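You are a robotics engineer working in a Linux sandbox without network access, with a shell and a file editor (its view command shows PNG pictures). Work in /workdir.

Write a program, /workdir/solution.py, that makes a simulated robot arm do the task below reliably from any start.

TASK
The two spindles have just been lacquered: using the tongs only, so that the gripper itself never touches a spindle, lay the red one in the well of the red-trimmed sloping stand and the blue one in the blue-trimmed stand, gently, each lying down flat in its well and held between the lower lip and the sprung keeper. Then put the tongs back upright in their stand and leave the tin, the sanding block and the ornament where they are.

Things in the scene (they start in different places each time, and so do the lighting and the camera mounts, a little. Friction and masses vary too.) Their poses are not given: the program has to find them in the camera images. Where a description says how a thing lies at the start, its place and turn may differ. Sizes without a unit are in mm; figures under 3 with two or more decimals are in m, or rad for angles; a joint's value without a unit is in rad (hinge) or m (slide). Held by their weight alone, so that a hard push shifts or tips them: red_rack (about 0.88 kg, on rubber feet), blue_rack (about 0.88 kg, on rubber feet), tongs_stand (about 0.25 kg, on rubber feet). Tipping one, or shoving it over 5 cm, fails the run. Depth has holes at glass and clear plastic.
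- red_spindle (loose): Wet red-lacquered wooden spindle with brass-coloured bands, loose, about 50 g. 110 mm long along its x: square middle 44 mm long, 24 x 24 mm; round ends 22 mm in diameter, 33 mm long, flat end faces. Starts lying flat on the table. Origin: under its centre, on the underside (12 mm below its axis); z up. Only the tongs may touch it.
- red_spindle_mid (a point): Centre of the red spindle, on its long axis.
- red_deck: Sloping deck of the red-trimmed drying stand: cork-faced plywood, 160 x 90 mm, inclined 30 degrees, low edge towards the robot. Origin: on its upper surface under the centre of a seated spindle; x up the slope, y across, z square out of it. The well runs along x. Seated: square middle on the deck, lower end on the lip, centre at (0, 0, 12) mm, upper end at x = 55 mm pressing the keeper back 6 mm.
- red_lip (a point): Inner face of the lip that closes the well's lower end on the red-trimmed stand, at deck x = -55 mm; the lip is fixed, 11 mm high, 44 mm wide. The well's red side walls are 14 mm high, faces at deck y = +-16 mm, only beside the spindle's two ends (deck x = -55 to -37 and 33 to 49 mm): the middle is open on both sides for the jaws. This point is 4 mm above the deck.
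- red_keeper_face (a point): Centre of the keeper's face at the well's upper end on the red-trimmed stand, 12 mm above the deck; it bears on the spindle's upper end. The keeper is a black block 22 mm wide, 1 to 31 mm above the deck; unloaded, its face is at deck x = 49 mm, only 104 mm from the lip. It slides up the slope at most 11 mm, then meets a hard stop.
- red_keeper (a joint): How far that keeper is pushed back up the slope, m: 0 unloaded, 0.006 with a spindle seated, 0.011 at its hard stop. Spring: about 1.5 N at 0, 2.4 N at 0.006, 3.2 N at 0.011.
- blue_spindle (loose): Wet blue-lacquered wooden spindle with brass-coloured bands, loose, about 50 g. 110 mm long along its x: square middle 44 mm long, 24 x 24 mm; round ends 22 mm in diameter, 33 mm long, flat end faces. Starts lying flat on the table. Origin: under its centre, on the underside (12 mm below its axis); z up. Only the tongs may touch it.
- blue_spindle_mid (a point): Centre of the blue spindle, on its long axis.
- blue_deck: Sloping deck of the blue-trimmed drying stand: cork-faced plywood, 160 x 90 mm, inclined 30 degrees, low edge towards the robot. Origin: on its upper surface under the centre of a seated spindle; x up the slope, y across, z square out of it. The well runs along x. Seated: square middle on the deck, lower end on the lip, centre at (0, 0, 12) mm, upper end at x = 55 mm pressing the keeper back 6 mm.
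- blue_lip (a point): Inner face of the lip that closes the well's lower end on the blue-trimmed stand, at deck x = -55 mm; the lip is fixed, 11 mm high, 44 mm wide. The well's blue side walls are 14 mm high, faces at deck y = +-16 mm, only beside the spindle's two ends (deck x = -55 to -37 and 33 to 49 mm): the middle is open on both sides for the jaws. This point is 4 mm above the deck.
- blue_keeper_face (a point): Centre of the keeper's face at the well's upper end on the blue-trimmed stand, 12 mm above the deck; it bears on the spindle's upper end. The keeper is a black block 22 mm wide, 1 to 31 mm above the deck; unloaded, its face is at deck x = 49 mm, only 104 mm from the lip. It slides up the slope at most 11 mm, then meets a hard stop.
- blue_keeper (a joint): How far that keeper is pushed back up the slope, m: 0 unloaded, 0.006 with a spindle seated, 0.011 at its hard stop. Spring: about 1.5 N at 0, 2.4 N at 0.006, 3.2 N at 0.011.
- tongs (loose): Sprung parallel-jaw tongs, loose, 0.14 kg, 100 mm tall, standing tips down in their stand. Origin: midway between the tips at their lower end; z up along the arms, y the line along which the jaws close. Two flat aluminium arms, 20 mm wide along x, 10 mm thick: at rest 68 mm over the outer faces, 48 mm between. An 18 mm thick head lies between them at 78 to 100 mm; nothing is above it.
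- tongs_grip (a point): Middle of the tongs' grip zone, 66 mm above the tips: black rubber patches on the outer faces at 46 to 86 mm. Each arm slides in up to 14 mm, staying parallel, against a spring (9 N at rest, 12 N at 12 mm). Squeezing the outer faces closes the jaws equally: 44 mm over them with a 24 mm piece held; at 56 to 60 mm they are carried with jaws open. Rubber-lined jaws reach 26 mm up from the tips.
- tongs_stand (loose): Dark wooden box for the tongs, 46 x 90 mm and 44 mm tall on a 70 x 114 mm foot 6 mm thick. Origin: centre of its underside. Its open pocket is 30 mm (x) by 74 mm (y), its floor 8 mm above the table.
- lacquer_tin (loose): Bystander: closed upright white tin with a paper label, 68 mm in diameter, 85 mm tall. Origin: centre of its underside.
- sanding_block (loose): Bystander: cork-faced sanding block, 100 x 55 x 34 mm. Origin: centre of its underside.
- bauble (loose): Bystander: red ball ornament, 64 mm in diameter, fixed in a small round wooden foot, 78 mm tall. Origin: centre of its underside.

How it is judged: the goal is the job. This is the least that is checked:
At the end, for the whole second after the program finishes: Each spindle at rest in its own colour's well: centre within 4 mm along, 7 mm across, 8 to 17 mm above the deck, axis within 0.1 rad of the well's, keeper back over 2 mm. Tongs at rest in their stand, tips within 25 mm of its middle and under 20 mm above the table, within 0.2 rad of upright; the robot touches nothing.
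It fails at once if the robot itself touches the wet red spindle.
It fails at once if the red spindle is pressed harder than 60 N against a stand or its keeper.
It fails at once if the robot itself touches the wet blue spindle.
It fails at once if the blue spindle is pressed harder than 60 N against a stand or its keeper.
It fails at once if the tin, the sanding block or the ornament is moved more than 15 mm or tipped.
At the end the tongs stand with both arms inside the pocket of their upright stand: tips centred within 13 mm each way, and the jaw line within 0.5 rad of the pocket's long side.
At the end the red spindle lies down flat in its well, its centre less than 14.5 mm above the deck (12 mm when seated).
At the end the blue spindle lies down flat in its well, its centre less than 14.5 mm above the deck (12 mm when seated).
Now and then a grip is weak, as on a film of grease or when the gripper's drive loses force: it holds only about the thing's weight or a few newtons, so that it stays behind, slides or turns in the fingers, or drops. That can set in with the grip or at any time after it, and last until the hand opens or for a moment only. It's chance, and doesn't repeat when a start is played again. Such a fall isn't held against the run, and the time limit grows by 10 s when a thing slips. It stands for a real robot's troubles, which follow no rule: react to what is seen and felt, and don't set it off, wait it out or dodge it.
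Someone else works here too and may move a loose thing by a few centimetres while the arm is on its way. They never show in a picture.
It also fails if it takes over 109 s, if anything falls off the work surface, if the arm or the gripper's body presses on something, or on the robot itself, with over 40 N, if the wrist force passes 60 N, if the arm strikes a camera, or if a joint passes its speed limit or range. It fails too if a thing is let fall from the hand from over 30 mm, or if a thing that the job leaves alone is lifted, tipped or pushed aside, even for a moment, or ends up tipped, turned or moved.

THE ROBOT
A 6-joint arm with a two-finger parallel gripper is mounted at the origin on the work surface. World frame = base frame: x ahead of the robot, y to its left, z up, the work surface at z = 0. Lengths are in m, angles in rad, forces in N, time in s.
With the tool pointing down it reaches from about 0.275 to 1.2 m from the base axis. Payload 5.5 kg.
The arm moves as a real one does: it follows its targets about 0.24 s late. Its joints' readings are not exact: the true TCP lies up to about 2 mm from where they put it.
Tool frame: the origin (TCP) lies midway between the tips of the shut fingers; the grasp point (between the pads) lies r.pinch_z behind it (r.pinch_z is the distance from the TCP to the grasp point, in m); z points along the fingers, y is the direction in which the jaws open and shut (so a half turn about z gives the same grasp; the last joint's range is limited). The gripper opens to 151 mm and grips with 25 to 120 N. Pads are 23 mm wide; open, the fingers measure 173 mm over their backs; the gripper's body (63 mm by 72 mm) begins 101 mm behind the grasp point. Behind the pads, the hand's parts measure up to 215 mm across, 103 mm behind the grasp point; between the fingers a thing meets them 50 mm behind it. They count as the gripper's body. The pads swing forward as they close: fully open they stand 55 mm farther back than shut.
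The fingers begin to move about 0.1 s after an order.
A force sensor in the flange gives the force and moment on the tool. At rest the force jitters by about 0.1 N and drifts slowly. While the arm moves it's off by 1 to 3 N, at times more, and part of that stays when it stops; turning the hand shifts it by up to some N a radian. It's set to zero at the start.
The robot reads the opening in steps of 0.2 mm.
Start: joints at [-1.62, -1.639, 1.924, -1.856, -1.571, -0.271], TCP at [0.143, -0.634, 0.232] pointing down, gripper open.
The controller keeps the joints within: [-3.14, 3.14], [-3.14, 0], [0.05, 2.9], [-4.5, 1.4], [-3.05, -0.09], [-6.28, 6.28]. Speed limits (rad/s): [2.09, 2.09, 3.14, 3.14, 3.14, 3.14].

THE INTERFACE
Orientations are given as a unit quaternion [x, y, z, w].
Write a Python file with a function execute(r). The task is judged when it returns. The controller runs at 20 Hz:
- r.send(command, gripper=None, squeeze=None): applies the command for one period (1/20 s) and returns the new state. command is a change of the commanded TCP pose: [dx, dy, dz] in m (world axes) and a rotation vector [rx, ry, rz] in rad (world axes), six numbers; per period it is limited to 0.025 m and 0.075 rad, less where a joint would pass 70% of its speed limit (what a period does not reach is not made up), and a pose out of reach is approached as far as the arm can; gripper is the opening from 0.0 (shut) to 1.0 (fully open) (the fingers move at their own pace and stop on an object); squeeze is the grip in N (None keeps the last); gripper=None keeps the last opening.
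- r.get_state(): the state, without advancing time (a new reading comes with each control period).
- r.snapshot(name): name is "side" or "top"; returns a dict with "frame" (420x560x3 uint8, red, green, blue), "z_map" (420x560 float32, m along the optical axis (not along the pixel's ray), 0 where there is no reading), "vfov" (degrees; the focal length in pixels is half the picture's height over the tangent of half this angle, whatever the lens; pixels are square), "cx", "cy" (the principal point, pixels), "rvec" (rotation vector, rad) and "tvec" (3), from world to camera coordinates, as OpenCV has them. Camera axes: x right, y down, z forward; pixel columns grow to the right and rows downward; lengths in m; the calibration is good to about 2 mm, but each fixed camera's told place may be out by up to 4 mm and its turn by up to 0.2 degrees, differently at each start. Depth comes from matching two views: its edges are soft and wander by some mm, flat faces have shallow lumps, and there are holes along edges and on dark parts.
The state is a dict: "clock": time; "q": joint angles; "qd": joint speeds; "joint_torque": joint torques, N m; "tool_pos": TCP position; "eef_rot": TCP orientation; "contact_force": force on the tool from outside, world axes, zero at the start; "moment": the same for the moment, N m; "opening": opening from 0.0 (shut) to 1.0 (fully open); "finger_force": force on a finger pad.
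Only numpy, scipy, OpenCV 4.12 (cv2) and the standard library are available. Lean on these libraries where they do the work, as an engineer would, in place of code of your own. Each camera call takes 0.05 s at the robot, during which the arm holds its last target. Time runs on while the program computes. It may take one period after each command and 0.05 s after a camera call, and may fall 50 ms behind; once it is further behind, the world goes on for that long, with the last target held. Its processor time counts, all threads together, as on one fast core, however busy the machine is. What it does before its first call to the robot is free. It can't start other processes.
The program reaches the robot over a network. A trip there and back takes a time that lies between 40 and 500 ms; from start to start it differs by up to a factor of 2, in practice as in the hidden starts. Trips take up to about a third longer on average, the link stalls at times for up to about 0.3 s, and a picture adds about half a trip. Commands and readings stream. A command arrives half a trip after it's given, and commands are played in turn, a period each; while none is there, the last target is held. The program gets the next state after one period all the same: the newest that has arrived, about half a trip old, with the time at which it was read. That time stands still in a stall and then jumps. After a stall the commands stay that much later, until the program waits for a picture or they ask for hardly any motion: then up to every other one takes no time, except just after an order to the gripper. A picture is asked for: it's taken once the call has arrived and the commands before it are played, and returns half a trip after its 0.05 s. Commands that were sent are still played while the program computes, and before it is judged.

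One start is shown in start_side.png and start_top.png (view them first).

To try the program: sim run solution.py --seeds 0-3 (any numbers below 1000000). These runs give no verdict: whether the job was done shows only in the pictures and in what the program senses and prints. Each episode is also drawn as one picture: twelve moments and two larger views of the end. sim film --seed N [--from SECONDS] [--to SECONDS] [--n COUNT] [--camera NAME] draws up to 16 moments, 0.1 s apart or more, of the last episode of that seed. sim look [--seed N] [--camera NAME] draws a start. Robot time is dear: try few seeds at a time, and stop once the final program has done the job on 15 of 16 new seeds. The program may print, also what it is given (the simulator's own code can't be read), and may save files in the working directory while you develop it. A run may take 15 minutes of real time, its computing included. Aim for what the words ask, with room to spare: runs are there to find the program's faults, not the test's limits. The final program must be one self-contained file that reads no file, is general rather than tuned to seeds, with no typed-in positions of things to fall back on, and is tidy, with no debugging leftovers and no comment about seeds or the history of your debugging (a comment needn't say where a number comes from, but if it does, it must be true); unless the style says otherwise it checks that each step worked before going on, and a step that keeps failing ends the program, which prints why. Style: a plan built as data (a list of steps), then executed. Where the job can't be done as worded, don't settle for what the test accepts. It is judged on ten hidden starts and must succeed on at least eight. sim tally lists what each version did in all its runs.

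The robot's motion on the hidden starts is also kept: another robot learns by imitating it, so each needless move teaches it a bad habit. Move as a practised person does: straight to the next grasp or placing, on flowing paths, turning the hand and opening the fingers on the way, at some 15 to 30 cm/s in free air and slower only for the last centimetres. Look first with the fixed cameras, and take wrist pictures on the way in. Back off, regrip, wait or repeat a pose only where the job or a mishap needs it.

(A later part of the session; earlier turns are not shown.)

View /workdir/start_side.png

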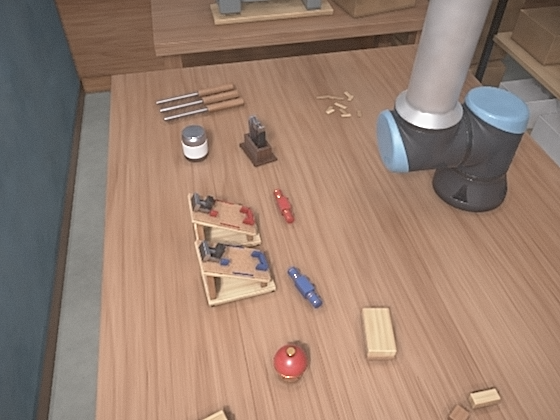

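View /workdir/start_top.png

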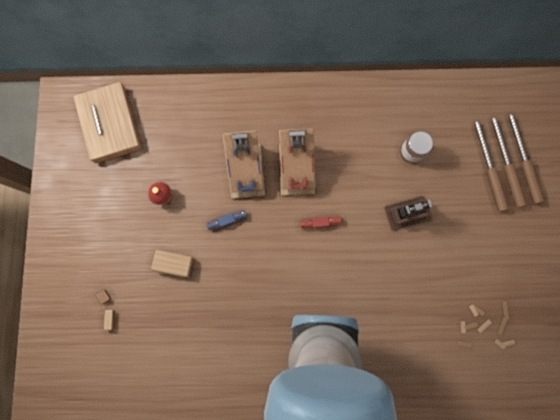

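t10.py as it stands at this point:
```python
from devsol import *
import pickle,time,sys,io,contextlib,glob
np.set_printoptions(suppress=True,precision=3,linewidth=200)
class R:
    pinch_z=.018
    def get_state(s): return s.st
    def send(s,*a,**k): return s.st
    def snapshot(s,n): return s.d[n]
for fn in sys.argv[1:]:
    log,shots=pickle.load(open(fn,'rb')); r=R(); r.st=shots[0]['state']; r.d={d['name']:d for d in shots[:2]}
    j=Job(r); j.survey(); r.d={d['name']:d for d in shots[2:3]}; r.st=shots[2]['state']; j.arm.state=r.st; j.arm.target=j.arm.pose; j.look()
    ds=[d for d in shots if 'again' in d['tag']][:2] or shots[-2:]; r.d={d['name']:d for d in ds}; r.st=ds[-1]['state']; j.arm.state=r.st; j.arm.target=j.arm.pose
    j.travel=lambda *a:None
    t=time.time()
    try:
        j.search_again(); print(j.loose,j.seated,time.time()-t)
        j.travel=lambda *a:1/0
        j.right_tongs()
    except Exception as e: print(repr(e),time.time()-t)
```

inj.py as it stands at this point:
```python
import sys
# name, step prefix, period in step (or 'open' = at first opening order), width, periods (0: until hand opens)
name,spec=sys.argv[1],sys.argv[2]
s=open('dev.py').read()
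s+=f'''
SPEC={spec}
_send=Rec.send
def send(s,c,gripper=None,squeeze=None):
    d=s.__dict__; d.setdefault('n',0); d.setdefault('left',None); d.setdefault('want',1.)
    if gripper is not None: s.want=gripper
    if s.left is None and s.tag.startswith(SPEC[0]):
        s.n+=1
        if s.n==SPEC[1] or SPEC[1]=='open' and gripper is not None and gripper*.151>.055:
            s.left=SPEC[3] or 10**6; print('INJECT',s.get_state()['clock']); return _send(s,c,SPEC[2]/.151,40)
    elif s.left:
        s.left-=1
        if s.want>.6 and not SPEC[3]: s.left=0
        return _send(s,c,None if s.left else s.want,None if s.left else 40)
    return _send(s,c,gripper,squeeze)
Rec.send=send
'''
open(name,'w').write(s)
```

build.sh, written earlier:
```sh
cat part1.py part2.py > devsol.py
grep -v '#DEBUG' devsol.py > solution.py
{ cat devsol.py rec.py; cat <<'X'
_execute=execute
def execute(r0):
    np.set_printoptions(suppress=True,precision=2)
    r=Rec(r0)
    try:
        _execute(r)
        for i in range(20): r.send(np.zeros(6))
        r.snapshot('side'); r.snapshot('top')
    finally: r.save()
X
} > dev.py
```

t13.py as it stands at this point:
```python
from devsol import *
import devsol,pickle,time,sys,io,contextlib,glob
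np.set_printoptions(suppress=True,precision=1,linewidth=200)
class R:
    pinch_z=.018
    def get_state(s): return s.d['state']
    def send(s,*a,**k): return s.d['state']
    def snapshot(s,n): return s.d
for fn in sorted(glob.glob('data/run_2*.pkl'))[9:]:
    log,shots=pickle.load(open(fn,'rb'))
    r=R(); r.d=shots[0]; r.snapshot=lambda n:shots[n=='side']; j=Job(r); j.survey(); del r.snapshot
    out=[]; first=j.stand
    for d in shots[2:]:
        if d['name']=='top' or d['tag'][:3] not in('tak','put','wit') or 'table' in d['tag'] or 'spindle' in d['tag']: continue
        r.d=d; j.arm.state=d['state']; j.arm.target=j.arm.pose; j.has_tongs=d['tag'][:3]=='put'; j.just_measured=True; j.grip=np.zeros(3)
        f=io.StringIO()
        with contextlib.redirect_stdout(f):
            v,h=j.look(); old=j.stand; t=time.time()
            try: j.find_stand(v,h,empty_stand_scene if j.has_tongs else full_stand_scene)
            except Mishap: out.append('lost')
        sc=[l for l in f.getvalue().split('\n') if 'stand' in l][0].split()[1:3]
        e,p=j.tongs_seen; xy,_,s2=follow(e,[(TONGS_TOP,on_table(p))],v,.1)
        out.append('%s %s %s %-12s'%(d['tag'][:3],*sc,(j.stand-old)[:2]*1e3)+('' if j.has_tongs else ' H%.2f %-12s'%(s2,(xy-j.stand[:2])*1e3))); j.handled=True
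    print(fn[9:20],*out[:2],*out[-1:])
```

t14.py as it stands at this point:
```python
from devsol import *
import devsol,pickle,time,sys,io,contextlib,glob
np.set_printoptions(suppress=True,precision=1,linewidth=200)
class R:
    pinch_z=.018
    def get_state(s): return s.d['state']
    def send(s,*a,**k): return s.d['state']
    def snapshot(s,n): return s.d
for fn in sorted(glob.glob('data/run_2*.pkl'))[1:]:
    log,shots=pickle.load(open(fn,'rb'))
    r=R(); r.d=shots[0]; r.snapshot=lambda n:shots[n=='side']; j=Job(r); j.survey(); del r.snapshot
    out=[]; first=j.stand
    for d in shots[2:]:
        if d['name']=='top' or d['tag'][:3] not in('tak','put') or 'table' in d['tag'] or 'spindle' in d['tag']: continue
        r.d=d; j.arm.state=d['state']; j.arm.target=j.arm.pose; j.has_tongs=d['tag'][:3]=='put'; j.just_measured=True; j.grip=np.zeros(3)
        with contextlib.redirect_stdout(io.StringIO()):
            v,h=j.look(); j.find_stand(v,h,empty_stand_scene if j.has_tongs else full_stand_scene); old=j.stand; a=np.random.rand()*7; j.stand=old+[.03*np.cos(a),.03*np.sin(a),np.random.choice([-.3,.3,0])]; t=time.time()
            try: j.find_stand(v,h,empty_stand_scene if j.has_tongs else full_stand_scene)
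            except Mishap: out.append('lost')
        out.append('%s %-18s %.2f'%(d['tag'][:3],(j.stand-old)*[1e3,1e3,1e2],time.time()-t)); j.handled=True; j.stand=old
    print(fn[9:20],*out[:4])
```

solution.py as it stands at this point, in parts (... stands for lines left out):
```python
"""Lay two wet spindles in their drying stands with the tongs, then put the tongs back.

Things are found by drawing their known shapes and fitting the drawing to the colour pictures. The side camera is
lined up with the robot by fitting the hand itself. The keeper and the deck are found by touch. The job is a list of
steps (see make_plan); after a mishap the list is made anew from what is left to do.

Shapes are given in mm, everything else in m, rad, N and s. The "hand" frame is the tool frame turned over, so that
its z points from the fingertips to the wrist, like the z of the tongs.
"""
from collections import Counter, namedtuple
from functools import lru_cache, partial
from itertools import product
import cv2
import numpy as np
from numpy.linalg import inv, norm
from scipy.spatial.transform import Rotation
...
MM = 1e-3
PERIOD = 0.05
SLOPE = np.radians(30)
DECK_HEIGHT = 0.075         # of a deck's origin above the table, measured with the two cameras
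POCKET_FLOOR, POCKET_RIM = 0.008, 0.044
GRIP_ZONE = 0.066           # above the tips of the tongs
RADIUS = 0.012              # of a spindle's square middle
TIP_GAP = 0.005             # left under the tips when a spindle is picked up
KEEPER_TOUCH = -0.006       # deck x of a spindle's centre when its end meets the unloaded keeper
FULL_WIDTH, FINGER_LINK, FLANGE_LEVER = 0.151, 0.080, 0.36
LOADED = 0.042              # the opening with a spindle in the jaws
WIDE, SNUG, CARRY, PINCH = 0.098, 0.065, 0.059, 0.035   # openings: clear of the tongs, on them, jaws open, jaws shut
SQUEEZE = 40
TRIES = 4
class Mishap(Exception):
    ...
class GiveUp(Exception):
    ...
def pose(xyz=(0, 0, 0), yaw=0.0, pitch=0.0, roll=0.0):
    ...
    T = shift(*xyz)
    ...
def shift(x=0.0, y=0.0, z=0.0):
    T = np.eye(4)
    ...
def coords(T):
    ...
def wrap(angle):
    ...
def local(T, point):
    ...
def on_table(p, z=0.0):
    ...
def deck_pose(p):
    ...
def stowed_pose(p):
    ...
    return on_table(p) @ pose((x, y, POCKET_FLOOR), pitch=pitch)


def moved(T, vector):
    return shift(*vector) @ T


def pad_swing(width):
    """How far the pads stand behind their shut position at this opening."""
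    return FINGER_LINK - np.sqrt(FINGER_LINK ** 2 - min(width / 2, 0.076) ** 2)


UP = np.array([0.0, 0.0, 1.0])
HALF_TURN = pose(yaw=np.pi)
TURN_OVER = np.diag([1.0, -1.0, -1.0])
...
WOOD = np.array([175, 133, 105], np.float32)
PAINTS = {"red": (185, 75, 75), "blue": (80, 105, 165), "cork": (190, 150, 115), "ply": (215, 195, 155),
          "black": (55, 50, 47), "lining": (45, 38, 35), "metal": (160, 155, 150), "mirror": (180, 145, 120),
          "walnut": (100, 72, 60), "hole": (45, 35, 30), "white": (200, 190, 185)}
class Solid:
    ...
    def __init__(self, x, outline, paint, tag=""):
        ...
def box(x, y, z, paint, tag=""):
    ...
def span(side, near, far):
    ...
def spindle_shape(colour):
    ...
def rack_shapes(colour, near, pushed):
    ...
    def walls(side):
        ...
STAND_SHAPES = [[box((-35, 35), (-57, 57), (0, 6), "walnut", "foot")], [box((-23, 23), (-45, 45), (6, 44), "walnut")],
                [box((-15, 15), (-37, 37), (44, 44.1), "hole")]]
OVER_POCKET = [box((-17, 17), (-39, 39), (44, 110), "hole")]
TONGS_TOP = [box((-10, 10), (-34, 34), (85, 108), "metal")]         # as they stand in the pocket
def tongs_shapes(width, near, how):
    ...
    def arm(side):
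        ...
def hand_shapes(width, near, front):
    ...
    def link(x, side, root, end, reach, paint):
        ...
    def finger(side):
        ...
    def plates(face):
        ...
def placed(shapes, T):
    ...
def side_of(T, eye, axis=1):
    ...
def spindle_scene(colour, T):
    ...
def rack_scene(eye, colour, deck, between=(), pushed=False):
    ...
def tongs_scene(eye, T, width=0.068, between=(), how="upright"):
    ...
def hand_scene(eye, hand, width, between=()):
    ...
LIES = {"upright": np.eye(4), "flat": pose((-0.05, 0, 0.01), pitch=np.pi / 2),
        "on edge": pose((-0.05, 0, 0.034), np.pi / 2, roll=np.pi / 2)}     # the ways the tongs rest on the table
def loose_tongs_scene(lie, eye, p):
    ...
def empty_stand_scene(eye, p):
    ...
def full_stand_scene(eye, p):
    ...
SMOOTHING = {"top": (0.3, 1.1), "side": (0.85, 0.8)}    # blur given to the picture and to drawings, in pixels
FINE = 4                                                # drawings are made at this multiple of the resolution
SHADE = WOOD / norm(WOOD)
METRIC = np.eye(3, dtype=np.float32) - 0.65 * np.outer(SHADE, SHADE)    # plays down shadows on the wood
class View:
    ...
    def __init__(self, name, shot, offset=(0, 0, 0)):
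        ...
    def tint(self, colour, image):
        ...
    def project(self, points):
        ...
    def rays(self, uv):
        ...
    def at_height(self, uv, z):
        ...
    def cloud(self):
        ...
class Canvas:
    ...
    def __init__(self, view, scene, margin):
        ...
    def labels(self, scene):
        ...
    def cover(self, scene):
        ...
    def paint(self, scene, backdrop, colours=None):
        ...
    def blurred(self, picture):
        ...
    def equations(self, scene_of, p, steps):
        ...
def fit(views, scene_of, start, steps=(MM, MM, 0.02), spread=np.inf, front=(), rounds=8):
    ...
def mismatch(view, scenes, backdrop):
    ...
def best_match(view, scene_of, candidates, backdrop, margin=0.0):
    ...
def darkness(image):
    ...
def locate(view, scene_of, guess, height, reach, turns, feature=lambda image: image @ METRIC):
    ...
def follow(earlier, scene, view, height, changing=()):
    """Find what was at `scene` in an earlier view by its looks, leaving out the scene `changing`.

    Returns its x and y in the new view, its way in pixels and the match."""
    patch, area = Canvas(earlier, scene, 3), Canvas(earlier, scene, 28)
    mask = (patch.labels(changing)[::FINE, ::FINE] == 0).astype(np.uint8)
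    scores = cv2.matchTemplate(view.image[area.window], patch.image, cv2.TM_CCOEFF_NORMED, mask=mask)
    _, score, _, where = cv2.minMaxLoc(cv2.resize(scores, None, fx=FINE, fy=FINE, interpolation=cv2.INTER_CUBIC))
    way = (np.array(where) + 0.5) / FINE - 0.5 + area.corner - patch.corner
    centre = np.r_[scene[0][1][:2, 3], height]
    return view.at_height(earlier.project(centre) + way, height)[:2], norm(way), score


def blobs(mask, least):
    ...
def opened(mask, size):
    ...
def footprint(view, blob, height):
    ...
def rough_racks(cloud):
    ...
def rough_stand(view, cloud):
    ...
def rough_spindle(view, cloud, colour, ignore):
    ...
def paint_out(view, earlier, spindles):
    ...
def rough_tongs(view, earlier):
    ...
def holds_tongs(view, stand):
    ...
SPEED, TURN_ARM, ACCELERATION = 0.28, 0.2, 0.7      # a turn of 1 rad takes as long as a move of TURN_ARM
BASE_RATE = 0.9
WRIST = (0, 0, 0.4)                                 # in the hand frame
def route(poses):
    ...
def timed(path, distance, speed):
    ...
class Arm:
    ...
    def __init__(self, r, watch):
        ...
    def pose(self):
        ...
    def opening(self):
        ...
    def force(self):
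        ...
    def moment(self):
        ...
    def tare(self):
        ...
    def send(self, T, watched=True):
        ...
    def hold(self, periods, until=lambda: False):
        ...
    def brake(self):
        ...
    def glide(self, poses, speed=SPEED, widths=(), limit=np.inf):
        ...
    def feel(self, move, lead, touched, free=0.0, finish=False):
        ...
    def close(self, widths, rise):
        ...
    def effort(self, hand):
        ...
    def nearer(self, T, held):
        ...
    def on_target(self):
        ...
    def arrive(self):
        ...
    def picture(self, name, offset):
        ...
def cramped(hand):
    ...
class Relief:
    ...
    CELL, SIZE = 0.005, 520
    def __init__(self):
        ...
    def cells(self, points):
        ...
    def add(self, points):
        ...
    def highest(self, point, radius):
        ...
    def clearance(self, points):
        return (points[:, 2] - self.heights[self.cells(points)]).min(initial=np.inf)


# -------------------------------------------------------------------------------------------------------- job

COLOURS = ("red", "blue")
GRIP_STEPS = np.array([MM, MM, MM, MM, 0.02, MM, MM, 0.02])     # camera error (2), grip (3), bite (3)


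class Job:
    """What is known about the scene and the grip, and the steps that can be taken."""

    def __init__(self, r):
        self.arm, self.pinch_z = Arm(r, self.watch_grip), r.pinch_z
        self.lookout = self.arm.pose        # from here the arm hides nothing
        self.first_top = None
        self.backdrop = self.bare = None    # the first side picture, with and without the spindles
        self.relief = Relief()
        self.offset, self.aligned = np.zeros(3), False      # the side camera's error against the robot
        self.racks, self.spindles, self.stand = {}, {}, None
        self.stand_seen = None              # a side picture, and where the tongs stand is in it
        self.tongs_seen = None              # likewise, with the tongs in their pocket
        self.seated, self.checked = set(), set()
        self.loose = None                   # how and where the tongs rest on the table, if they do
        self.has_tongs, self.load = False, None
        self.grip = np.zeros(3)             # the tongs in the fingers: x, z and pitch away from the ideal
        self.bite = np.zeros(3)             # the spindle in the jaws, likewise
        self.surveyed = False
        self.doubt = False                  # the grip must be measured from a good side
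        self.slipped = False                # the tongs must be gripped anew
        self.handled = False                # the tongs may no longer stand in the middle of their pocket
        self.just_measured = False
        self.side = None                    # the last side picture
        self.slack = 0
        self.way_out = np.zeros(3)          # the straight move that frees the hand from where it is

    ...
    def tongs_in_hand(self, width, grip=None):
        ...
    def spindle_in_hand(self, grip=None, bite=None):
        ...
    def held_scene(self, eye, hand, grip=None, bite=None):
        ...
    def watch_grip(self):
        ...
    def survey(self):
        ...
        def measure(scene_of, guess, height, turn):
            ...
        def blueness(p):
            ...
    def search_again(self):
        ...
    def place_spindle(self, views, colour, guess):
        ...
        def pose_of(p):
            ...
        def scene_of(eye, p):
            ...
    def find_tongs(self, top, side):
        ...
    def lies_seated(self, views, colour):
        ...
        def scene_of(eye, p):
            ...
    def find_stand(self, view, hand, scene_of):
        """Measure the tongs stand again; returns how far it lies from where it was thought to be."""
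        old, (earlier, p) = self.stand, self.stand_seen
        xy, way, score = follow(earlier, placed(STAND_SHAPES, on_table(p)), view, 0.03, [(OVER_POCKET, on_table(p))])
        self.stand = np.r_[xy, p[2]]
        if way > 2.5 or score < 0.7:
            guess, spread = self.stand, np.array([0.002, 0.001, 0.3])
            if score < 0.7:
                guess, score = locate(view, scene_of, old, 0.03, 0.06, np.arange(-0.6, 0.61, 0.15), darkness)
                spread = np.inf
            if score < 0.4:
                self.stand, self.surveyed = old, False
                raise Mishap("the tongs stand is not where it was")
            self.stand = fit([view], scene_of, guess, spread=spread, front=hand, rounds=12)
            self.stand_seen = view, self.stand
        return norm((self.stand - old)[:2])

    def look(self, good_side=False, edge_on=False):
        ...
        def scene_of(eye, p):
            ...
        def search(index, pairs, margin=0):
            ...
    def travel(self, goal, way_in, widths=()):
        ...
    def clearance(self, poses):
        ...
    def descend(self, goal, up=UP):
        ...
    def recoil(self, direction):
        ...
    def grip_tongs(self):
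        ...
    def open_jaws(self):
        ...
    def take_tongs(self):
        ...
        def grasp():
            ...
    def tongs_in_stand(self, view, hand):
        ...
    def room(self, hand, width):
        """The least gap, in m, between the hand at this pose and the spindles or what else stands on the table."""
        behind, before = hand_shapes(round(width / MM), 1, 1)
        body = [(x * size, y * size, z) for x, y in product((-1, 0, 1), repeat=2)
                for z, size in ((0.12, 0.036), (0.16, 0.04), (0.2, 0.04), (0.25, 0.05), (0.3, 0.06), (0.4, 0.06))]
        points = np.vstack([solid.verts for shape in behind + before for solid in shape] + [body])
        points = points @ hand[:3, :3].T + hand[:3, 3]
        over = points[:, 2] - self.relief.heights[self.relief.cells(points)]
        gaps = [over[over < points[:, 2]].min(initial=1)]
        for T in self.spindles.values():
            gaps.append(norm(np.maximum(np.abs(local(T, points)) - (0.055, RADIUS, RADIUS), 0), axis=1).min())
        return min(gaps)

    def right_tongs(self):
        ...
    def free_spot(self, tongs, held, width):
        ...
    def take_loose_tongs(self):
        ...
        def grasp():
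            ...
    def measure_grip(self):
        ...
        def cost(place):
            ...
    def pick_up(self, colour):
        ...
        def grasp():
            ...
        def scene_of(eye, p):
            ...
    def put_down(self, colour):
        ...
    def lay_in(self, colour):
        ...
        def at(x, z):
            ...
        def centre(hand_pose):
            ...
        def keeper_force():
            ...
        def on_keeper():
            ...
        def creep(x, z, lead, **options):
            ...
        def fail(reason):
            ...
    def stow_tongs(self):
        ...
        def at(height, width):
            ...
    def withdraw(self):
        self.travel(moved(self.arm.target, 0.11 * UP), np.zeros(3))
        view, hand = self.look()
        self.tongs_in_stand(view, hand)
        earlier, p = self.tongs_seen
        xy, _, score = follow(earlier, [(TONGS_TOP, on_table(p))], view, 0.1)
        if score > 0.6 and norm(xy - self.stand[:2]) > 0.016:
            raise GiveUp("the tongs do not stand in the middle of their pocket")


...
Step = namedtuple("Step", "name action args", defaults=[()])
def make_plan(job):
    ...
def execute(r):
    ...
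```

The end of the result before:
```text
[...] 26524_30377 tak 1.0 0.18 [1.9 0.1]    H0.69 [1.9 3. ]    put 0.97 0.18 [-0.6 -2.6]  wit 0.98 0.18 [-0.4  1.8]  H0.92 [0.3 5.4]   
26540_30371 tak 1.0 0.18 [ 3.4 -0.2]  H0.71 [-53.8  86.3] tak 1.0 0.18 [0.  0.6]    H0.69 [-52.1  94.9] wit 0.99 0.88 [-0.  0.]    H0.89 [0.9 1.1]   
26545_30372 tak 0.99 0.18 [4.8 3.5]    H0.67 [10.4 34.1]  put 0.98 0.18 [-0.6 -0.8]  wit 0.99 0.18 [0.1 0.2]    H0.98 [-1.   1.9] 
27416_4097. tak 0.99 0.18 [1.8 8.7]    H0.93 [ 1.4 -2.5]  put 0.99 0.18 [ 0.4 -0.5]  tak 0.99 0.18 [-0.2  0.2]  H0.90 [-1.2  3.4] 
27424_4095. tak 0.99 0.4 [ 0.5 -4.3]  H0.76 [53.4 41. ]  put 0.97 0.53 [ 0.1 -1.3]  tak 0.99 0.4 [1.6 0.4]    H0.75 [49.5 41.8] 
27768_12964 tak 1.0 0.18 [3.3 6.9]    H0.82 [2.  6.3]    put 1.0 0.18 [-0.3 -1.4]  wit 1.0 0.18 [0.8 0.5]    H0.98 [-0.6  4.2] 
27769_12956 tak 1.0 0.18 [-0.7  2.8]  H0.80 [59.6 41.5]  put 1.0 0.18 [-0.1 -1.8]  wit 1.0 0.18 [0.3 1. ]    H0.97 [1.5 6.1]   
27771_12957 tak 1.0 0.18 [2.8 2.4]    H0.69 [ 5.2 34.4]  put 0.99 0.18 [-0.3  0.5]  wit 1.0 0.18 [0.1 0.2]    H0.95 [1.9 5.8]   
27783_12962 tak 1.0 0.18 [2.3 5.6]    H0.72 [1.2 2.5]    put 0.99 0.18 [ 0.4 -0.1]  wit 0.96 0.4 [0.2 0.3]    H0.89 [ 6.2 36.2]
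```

```bash
cd /workdir && sed -i 's/if score > 0.6 and norm(xy - self.stand/if score > 0.75 and norm(xy - self.stand/' part3.py && python3 - <<'E'
s=open('part1.py').read()
a='''    _, score, _, where = cv2.minMaxLoc(cv2.resize(scores, None, fx=FINE, fy=FINE, interpolation=cv2.INTER_CUBIC))
'''
assert a in s
s=s.replace(a,'''    scores = cv2.resize(np.nan_to_num(scores, posinf=0, neginf=0), None, fx=FINE, fy=FINE, interpolation=cv2.INTER_CUBIC)
    _, score, _, where = cv2.minMaxLoc(scores)
''')
open('part1.py','w').write(s)
t=open('t13.py').read()
t=t.replace("v,h=j.look(); old=j.stand;","""v,h=j.look(); keep=j.stand_seen; j.find_stand(v,h,empty_stand_scene if j.has_tongs else full_stand_scene); f.truncate(0); f.seek(0)
            c=np.r_[j.stand[:2],.03]; uv=v.project(c); v.image=cv2.warpAffine(v.image,cv2.getRotationMatrix2D(tuple(uv),np.random.choice([0,10,-10]),1)+[[0,0,9],[0,0,-6]],(560,420)); h=[]
            old=np.r_[v.at_height(uv+(9,-6),.03)[:2],j.stand[2]];""").replace("j.handled=True","j.handled=True; j.stand_seen=keep; j.stand=keep[1]").replace("(j.stand-old)[:2]*1e3","(j.stand-old)*[1e3,1e3,1e2]").replace("""+('' if j.has_tongs else ' H%.2f %-12s'%(s2,(xy-j.stand[:2])*1e3))""","")
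open('t14.py','w').write(t)
E
sh build.sh; OMP_NUM_THREADS=1 python3 t14.py 2>&1 | tail -14; python3 -m pyflakes solution.py; awk 'length>120{print FILENAME":"FNR": "length}' part*.py; wc -l solution.py
```

```text
26407_25478 tak 0.89 11.28 [1.6 1.6 6.2] put 0.87 11.13 [ 0.5  0.9 -0.5] wit 0.83 11.48 [-0.2 -0.3  3.7]
26408_25479 tak 1.0 10.85 [ 0.8 -1.  -1.7] put 0.93 11.54 [ 1.9  0.7 15. ] wit 1.0 10.85 [ 0.9 -0.9 -1.7]
26410_25477 tak 0.9 9.88 [  2.1   1.3 -13.5] put 0.88 11.54 [-2.6  0.4  9.7] wit 0.91 9.88 [  2.1   1.4 -13.4]
26411_25480 tak 0.87 11.46 [ 1.4  1.1 17.3] put 0.87 9.28 [ -0.2   0.3 -20.1] wit 0.87 12.31 [ 0.2 -1.3 19.7]
26521_30375 tak 0.94 11.02 [ 1.4  3.5 20.1] put 0.93 9.74 [  0.6   0.4 -16.4] put 0.93 9.74 [  0.6   0.4 -16.4]
26524_30377 tak 0.9 11.68 [ 0.7 -0.1 12.7] put 0.86 9.28 [  0.    1.6 -13.9] wit 0.87 9.43 [ -2.3   1.2 -13.9]
26540_30371 tak 1.0 10.99 [-0.6  1.1 -1.5] tak 1.0 10.99 [-0.7  1.4 -1.8] wit 0.92 9.53 [-0.5 -1.1 -5.7]
26545_30372 tak 0.91 10.53 [ -1.7  -1.8 -14.4] put 0.9 10.18 [  1.   -0.4 -14.5] wit 0.92 11.24 [ 2.1  2.5 10.7]
27416_4097. tak 0.93 8.92 [  1.2   5.1 -14.4] put 0.94 11.02 [ 0.1  2.9 18.7] tak 0.99 10.64 [-0.3 -1.2 -0.4]
27424_4095. tak 0.89 10.68 [  1.1   1.2 -12.9] put 0.97 10.73 [-1.   2.7 -0.6] tak 0.91 11.96 [-3.   1.4  7.4]
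27768_12964 tak 1.0 10.64 [-0.7 -0.3 -1. ] put 1.0 10.64 [-1.1  0.1 -0. ] wit 0.93 9.95 [ -2.7   3.9 -12.3]
27769_12956 tak 0.89 10.73 [  0.5  -0.4 -13.5] put 0.9 11.41 [-2.7  1.6 10.1] wit 0.89 10.73 [  0.5  -0.4 -13.3]
27771_12957 tak 0.94 9.33 [  4.5   4.8 -10.9] put 0.94 12.18 [-0.1 -0.   9.3] wit 0.94 9.33 [  4.6   4.2 -12.2]
27783_12962 tak 0.94 12.03 [ 0.  -0.9  5.7] put 0.94 8.84 [  2.6   3.3 -12.7] wit 0.91 12.53 [-2.5 -3.5  2.9]
part1.py:423: 125
part1.py:435: 121
part3.py:146: 134
part3.py:153: 135
part3.py:198: 140
part3.py:259: 129
part3.py:364: 124
part3.py:400: 123
part3.py:405: 125
part3.py:445: 121
part3.py:472: 125
part3.py:549: 158
1366 solution.py
```

```bash
cd /workdir && awk 'length>120 && !/#DEBUG/{print FILENAME":"FNR": "$0}' part*.py; grep -n '#DEBUG' part*.py | grep -v print
```

```text
part1.py:423:             found.append((score, *view.at_height(centre + area.corner + where - canvas.corner, height)[:2], guess[2] + turn))
part1.py:435:     scores = cv2.resize(np.nan_to_num(scores, posinf=0, neginf=0), None, fx=FINE, fy=FINE, interpolation=cv2.INTER_CUBIC)
part3.py:146:         T = pose_of(fit(views, scene_of, best_match(views[1], scene_of, heights, self.backdrop), (MM, MM, MM, 0.02, 0.02), rounds=15))
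part3.py:153:         earlier = [paint_out(view, image, self.spindles.values()) for view, image in zip(views, (self.first_top.image, self.backdrop))]
part3.py:259:             poses = [moved(here, self.way_out * rise / self.way_out[2]), goal] if self.way_out[2] > 0 and rise > 0.02 else [goal]
part3.py:364:             room = min(self.room(hand, gripped), *(self.room(hand @ shift(z=z), gripped + spare) for z in (0, 0.015, 0.03)))
part3.py:400:         """x, y and yaw at which the tongs, posed `held` in the hand, can be stood up, on the robot's side of the racks."""
part3.py:405:             near = [norm(np.maximum(np.abs(local(T, np.r_[xy, RADIUS])) - (0.055, 0, 0), 0)) for T in self.spindles.values()]
part3.py:445:         place = min((np.r_[xy, self.relief.highest(xy, 0.08) + 0.14] for xy in grid if 0.36 < norm(xy) < 0.65), key=cost)
part3.py:472:             guess, score = locate(view, scene_of, old, RADIUS, 0.06, np.arange(-0.6, 0.61, 0.15), partial(view.tint, colour))
part3.py:187:        guess = self.stand  #DEBUG
part3.py:513:        old = self.racks[colour]  #DEBUG
part3.py:647:                r.tag = step.name  #DEBUG
```

```bash
cd /workdir && python3 - <<'E'
def edit(fn,pairs):
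    s=open(fn).read()
    for a,b in pairs:
        assert s.count(a)==1,a
        s=s.replace(a,b)
    open(fn,'w').write(s)
edit('part1.py',[
('''            found.append((score, *view.at_height(centre + area.corner + where - canvas.corner, height)[:2], guess[2] + turn))
''','''            x, y, _ = view.at_height(centre + area.corner + where - canvas.corner, height)
            found.append((score, x, y, guess[2] + turn))
'''),
('''    scores = cv2.resize(np.nan_to_num(scores, posinf=0, neginf=0), None, fx=FINE, fy=FINE, interpolation=cv2.INTER_CUBIC)
    _, score, _, where = cv2.minMaxLoc(scores)
''','''    scores[~np.isfinite(scores)] = 0
    _, score, _, where = cv2.minMaxLoc(cv2.resize(scores, None, fx=FINE, fy=FINE, interpolation=cv2.INTER_CUBIC))
'''),
("Things are found by drawing their known shapes and fitting the drawing to the colour pictures. The side camera is\nlined up with the robot by fitting the hand itself.","Things are found by drawing their known shapes and fitting the drawing to the colour pictures. The side camera is\nlined up with the robot by fitting the hand itself."),
])
edit('part3.py',[
('''        T = pose_of(fit(views, scene_of, best_match(views[1], scene_of, heights, self.backdrop), (MM, MM, MM, 0.02, 0.02), rounds=15))
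        print("  on rack", coords(inv(deck) @ T) * 1e3)  #DEBUG
        return T
''','''        start = best_match(views[1], scene_of, heights, self.backdrop)
        return pose_of(fit(views, scene_of, start, (MM, MM, MM, 0.02, 0.02), rounds=15))
'''),
('''        earlier = [paint_out(view, image, self.spindles.values()) for view, image in zip(views, (self.first_top.image, self.backdrop))]
''','''        earlier = [paint_out(top, self.first_top.image, self.spindles.values()),
                   paint_out(side, self.backdrop, self.spindles.values())]
'''),
('''            poses = [moved(here, self.way_out * rise / self.way_out[2]), goal] if self.way_out[2] > 0 and rise > 0.02 else [goal]
''','''            rising = self.way_out[2] > 0 and rise > 0.02
            poses = [moved(here, self.way_out * rise / self.way_out[2]), goal] if rising else [goal]
'''),
('''            room = min(self.room(hand, gripped), *(self.room(hand @ shift(z=z), gripped + spare) for z in (0, 0.015, 0.03)))
''','''            room = min(self.room(hand @ shift(z=z), gripped + spare) for z in (0, 0.015, 0.03))
            room = min(room, self.room(hand, gripped))
'''),
("x, y and yaw at which the tongs, posed `held` in the hand, can be stood up, on the robot's side of the racks.","x, y and yaw at which the tongs, posed `held` in the hand, can be stood up, short of the racks."),
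('''            near = [norm(np.maximum(np.abs(local(T, np.r_[xy, RADIUS])) - (0.055, 0, 0), 0)) for T in self.spindles.values()]
            if 0.38 < norm(xy) < farthest and min(near) > 0.08 and''','''            near = min(spindle_gap(T, np.r_[xy, RADIUS]) for T in self.spindles.values())
            if 0.38 < norm(xy) < farthest and near > 0.068 and'''),
('''        gaps = [over[over < points[:, 2]].min(initial=1)]
        for T in self.spindles.values():
            gaps.append(norm(np.maximum(np.abs(local(T, points)) - (0.055, RADIUS, RADIUS), 0), axis=1).min())
        return min(gaps)
''','''        return min(over[over < points[:, 2]].min(initial=1), *(spindle_gap(T, points) for T in self.spindles.values()))
'''),
('''        place = min((np.r_[xy, self.relief.highest(xy, 0.08) + 0.14] for xy in grid if 0.36 < norm(xy) < 0.65), key=cost)
''','''        places = [np.r_[xy, self.relief.highest(xy, 0.08) + 0.14] for xy in grid if 0.36 < norm(xy) < 0.65]
        place = min(places, key=cost)
'''),
('''            guess, score = locate(view, scene_of, old, RADIUS, 0.06, np.arange(-0.6, 0.61, 0.15), partial(view.tint, colour))
''','''            guess, score = locate(view, scene_of, old, RADIUS, REACH, TURNS, partial(view.tint, colour))
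'''),
("locate(view, scene_of, old, 0.03, 0.06, np.arange(-0.6, 0.61, 0.15), darkness)","locate(view, scene_of, old, 0.03, REACH, TURNS, darkness)"),
('''# camera error (2), grip (3), bite (3)
''','''# camera error (2), grip (3), bite (3)
REACH, TURNS = 0.06, np.arange(-0.6, 0.61, 0.15)                # how far a thing is looked for, should it be moved
'''),
('''        self.slack = 0
''','''        self.slack = 0                      # readings in a row with nothing between the fingers
'''),
('''        self.just_measured = False
''','''        self.just_measured = False          # the last look showed the tongs from a good side
'''),
])
edit('part1.py',[('''def pad_swing(width):''','''def spindle_gap(T, points):
    """The least distance from the points to a spindle posed at T."""
    return norm(np.maximum(np.abs(local(T, points)) - (0.055, RADIUS, RADIUS), 0), axis=-1).min()


def pad_swing(width):''')])
E
sh build.sh; python3 -m pyflakes solution.py; awk 'length>120{print FILENAME":"FNR": "length}' solution.py; grep -n 'print\|seed' solution.py; OMP_NUM_THREADS=1 python3 t10.py data/run_27424_4095.pkl | tail -3; python3 inj.py i1.py "('lay',50,.052,5)"; python3 inj.py i2.py "('pick',42,.08,8)"; (sim run i1.py --seeds 16 > o1.txt 2>&1 &  sim run i2.py --seeds 18 > o2.txt 2>&1; sim run dev.py --seeds 52 > o3.txt 2>&1; wait); cat o1.txt o2.txt o3.txt | grep -v 'look\|tint\|bite'
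```

```text
457:def footprint(view, blob, height):
482:        p, length, width = footprint(view, blob, POCKET_RIM)
496:        p, length, width = footprint(view, blob, height)
520:        xy = footprint(view, blob, 0.03)[0][:2]
1361:                print(f"{job.arm.state['clock']:5.1f} s: {step.name}")
1365:                    print(f"{job.arm.state['clock']:5.1f} s: {mishap}")
1371:        print("done")
1374:        print(f"stopped: {reason}")
('on edge', array([0.522, 0.065, 3.356])) set() 1.4260571002960205
  right [ 0.514  0.063  0.044 -2.927  0.436  0.   ] [0.451 0.076 4.712] 0.058425804198256194
ZeroDivisionError('division by zero') 1.4883215427398682
seed 16: stopped at 39.04 s: the arm or the gripper's body pressed on something with over 40 N (39.04 s, 2.38 s of it while the program computed)
  peaks (forces smoothed over 0.04 s; joint_speed as a share of its limit): {'wrist_N': 39.49, 'joint_speed': 0.51}; upsets: ['red_spindle was moved 20 mm at 7.6 s']
  printed:
      0.0 s: find the things
      0.4 s: take the tongs
      stand 0.99 0.18 [1.7 8.5 0. ] [0. 0. 0.]
      5.6 s: pick up the blue spindle
      spindle 0.77 [1.5 9.3 3.7] [ 0.9 -2.4  3.7]
      9.9 s: lay the blue spindle in its well
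    INJECT 12.3417
      rack [ 1.   7.3 -0.3]
     13.3 s: the spindle has slipped out of the jaws
     13.3 s: measure the grip
     15.5 s: put the tongs down to grip them anew
      stand 0.99 0.18 [0.7 0.4 0. ] [0. 0. 0.]
     20.5 s: find the things again
      holds 141
      stand 1.0 0.18 [-0.7  0.2  0. ] [0. 0. 0.]
     24.2 s: take the tongs
      stand 0.99 0.18 [ 0.4 -0.4  0. ] [0. 0. 0.]
      holds 151
      tongs [ -0.5  -0.3 -20.5]
     29.4 s: pick up the blue spindle
     33.8 s: lay the blue spindle in its well
     35.7 s: the tongs have shifted in the fingers
     35.7 s: put the blue spindle down
    saved data/run_28125_17807.pkl
seed 16 drawn, picture: /workdir/pics/film_41_16.png
1 run
seed 18: ran (72.54 s, 2.84 s of it while the program computed)
  peaks (forces smoothed over 0.04 s; joint_speed as a share of its limit): {'wrist_N': 19.8, 'joint_speed': 0.54}; upsets: ['red_spindle was moved 35 mm at 7.7 s']
  printed:
      0.0 s: find the things
      0.5 s: take the tongs
      stand 0.99 0.4 [ 0.4 -5.   0. ] [0. 0. 0.]
      6.2 s: pick up the red spindle
    INJECT 8.275
      9.0 s: the tongs seem to have shifted in the fingers
      9.0 s: measure the grip
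      9.2 s: the tongs have slipped out of the fingers
      9.2 s: find the things again
      holds 0
      holds 0
      stand 1.0 0.18 [1.1 2.  0. ] [0. 0. 0.]
      grey [[55.0, 0.54, -0.2], [350.0, 0.44, 0.03]]
      loose [(-344, 'upright'), (-342, 'upright'), (-822, 'flat'), (-452, 'flat'), (-671, 'on edge'), (-794, 'on edge'), (29, 'upright'), (29, 'upright'), (-118, 'flat'), (-270, 'flat'), (84, 'on edge'), (670, 'on edge')]
     13.5 s: stand the fallen tongs up
      right [ 0.42  0.03  0.04 -2.76  0.26  0.  ] [0.42 0.05 5.76] 0.10852943754192977
     32.7 s: take the tongs from the table
      holds 192
      upright [ 2.05  1.05 15.4 ]
     38.9 s: pick up the red spindle
      spindle 0.79 [-0.1 -0.2  7.9] [ 2.3 -0.7  7.9]
     43.0 s: lay the red spindle in its well
      rack [ 1.  -1.8 -4. ]
      touch -6.4 0.9 [ 1.79 -0.   27.  ] 0.4
      landed True [ 0.33  0.19 13.22] 3.8 [-2.47  0.01  4.8 ]
     49.9 s: pick up the blue spindle
      spindle 0.77 [-0.5 -0.2 -9.6] [ 0.3  2.5 -9.6]
     54.6 s: lay the blue spindle in its well
      rack [ 1.2 -0.7 -3.3]
      touch -6.0 0.9 [ 2.33  0.   27.  ] 0.45
      landed True [ 0.62  0.04 13.09] 3.6 [-2.45  0.47  3.88]
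     61.5 s: put the tongs back
      stand 0.99 0.4 [-1.6 -4.1  0. ] [0. 0. 0.]
      seat red [-0.4 -0.5 -8.4]
      seat blue [-0.3 -0.8  0.7]
     67.6 s: withdraw
      holds 135
      tongs [ 0.5 -0.9 -2.9]
      head 0.86 [0.85 9.28]
    done
    saved data/run_28145_17809.pkl
seed 18 drawn, picture: /workdir/pics/film_42_18.png
1 run
seed 52: ran (38.11 s, 1.27 s of it while the program computed)
  peaks (forces smoothed over 0.04 s; joint_speed as a share of its limit): {'wrist_N': 10.96, 'joint_speed': 0.43}
  printed:
      0.0 s: find the things
      0.5 s: take the tongs
      stand 1.0 0.18 [2.3 5.3 0. ] [0. 0. 0.]
      5.9 s: pick up the blue spindle
      spindle 0.61 [ 1.6  3.8 -6. ] [  4.    3.2 144. ]
     10.7 s: lay the blue spindle in its well
      rack [ 2.5  2.5 -3.2]
      touch -6.2 1.0 [ 1.76  0.   27.  ] 0.4
      landed True [ 0.39 -0.06 13.63] 3.4 [-2.19 -0.73  3.61]
     17.3 s: pick up the red spindle
      spindle 0.92 [ 1.7  2.3 -0.4] [-1.3  0.  -0.4]
     21.5 s: lay the red spindle in its well
      rack [1.9 1.1 1.7]
      touch -6.0 1.1 [ 2.42 -0.   27.  ] 0.4
      landed True [ 0.73  0.18 13.82] 3.5 [-2.2   0.41  3.71]
     28.2 s: put the tongs back
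      stand 0.99 0.18 [ 0.4 -0.3  0. ] [0. 0. 0.]
      seat red [-0.4 -0.3  0.9]
      seat blue [-0.5 -1.1  8.7]
     33.5 s: withdraw
      holds 122
      tongs [ 1.7 -0.5 -6.6]
      head 0.98 [1.81 3.91]
    done
    saved data/run_28177_19975.pkl
seed 52 drawn, picture: /workdir/pics/film_43_52.png
1 run
```

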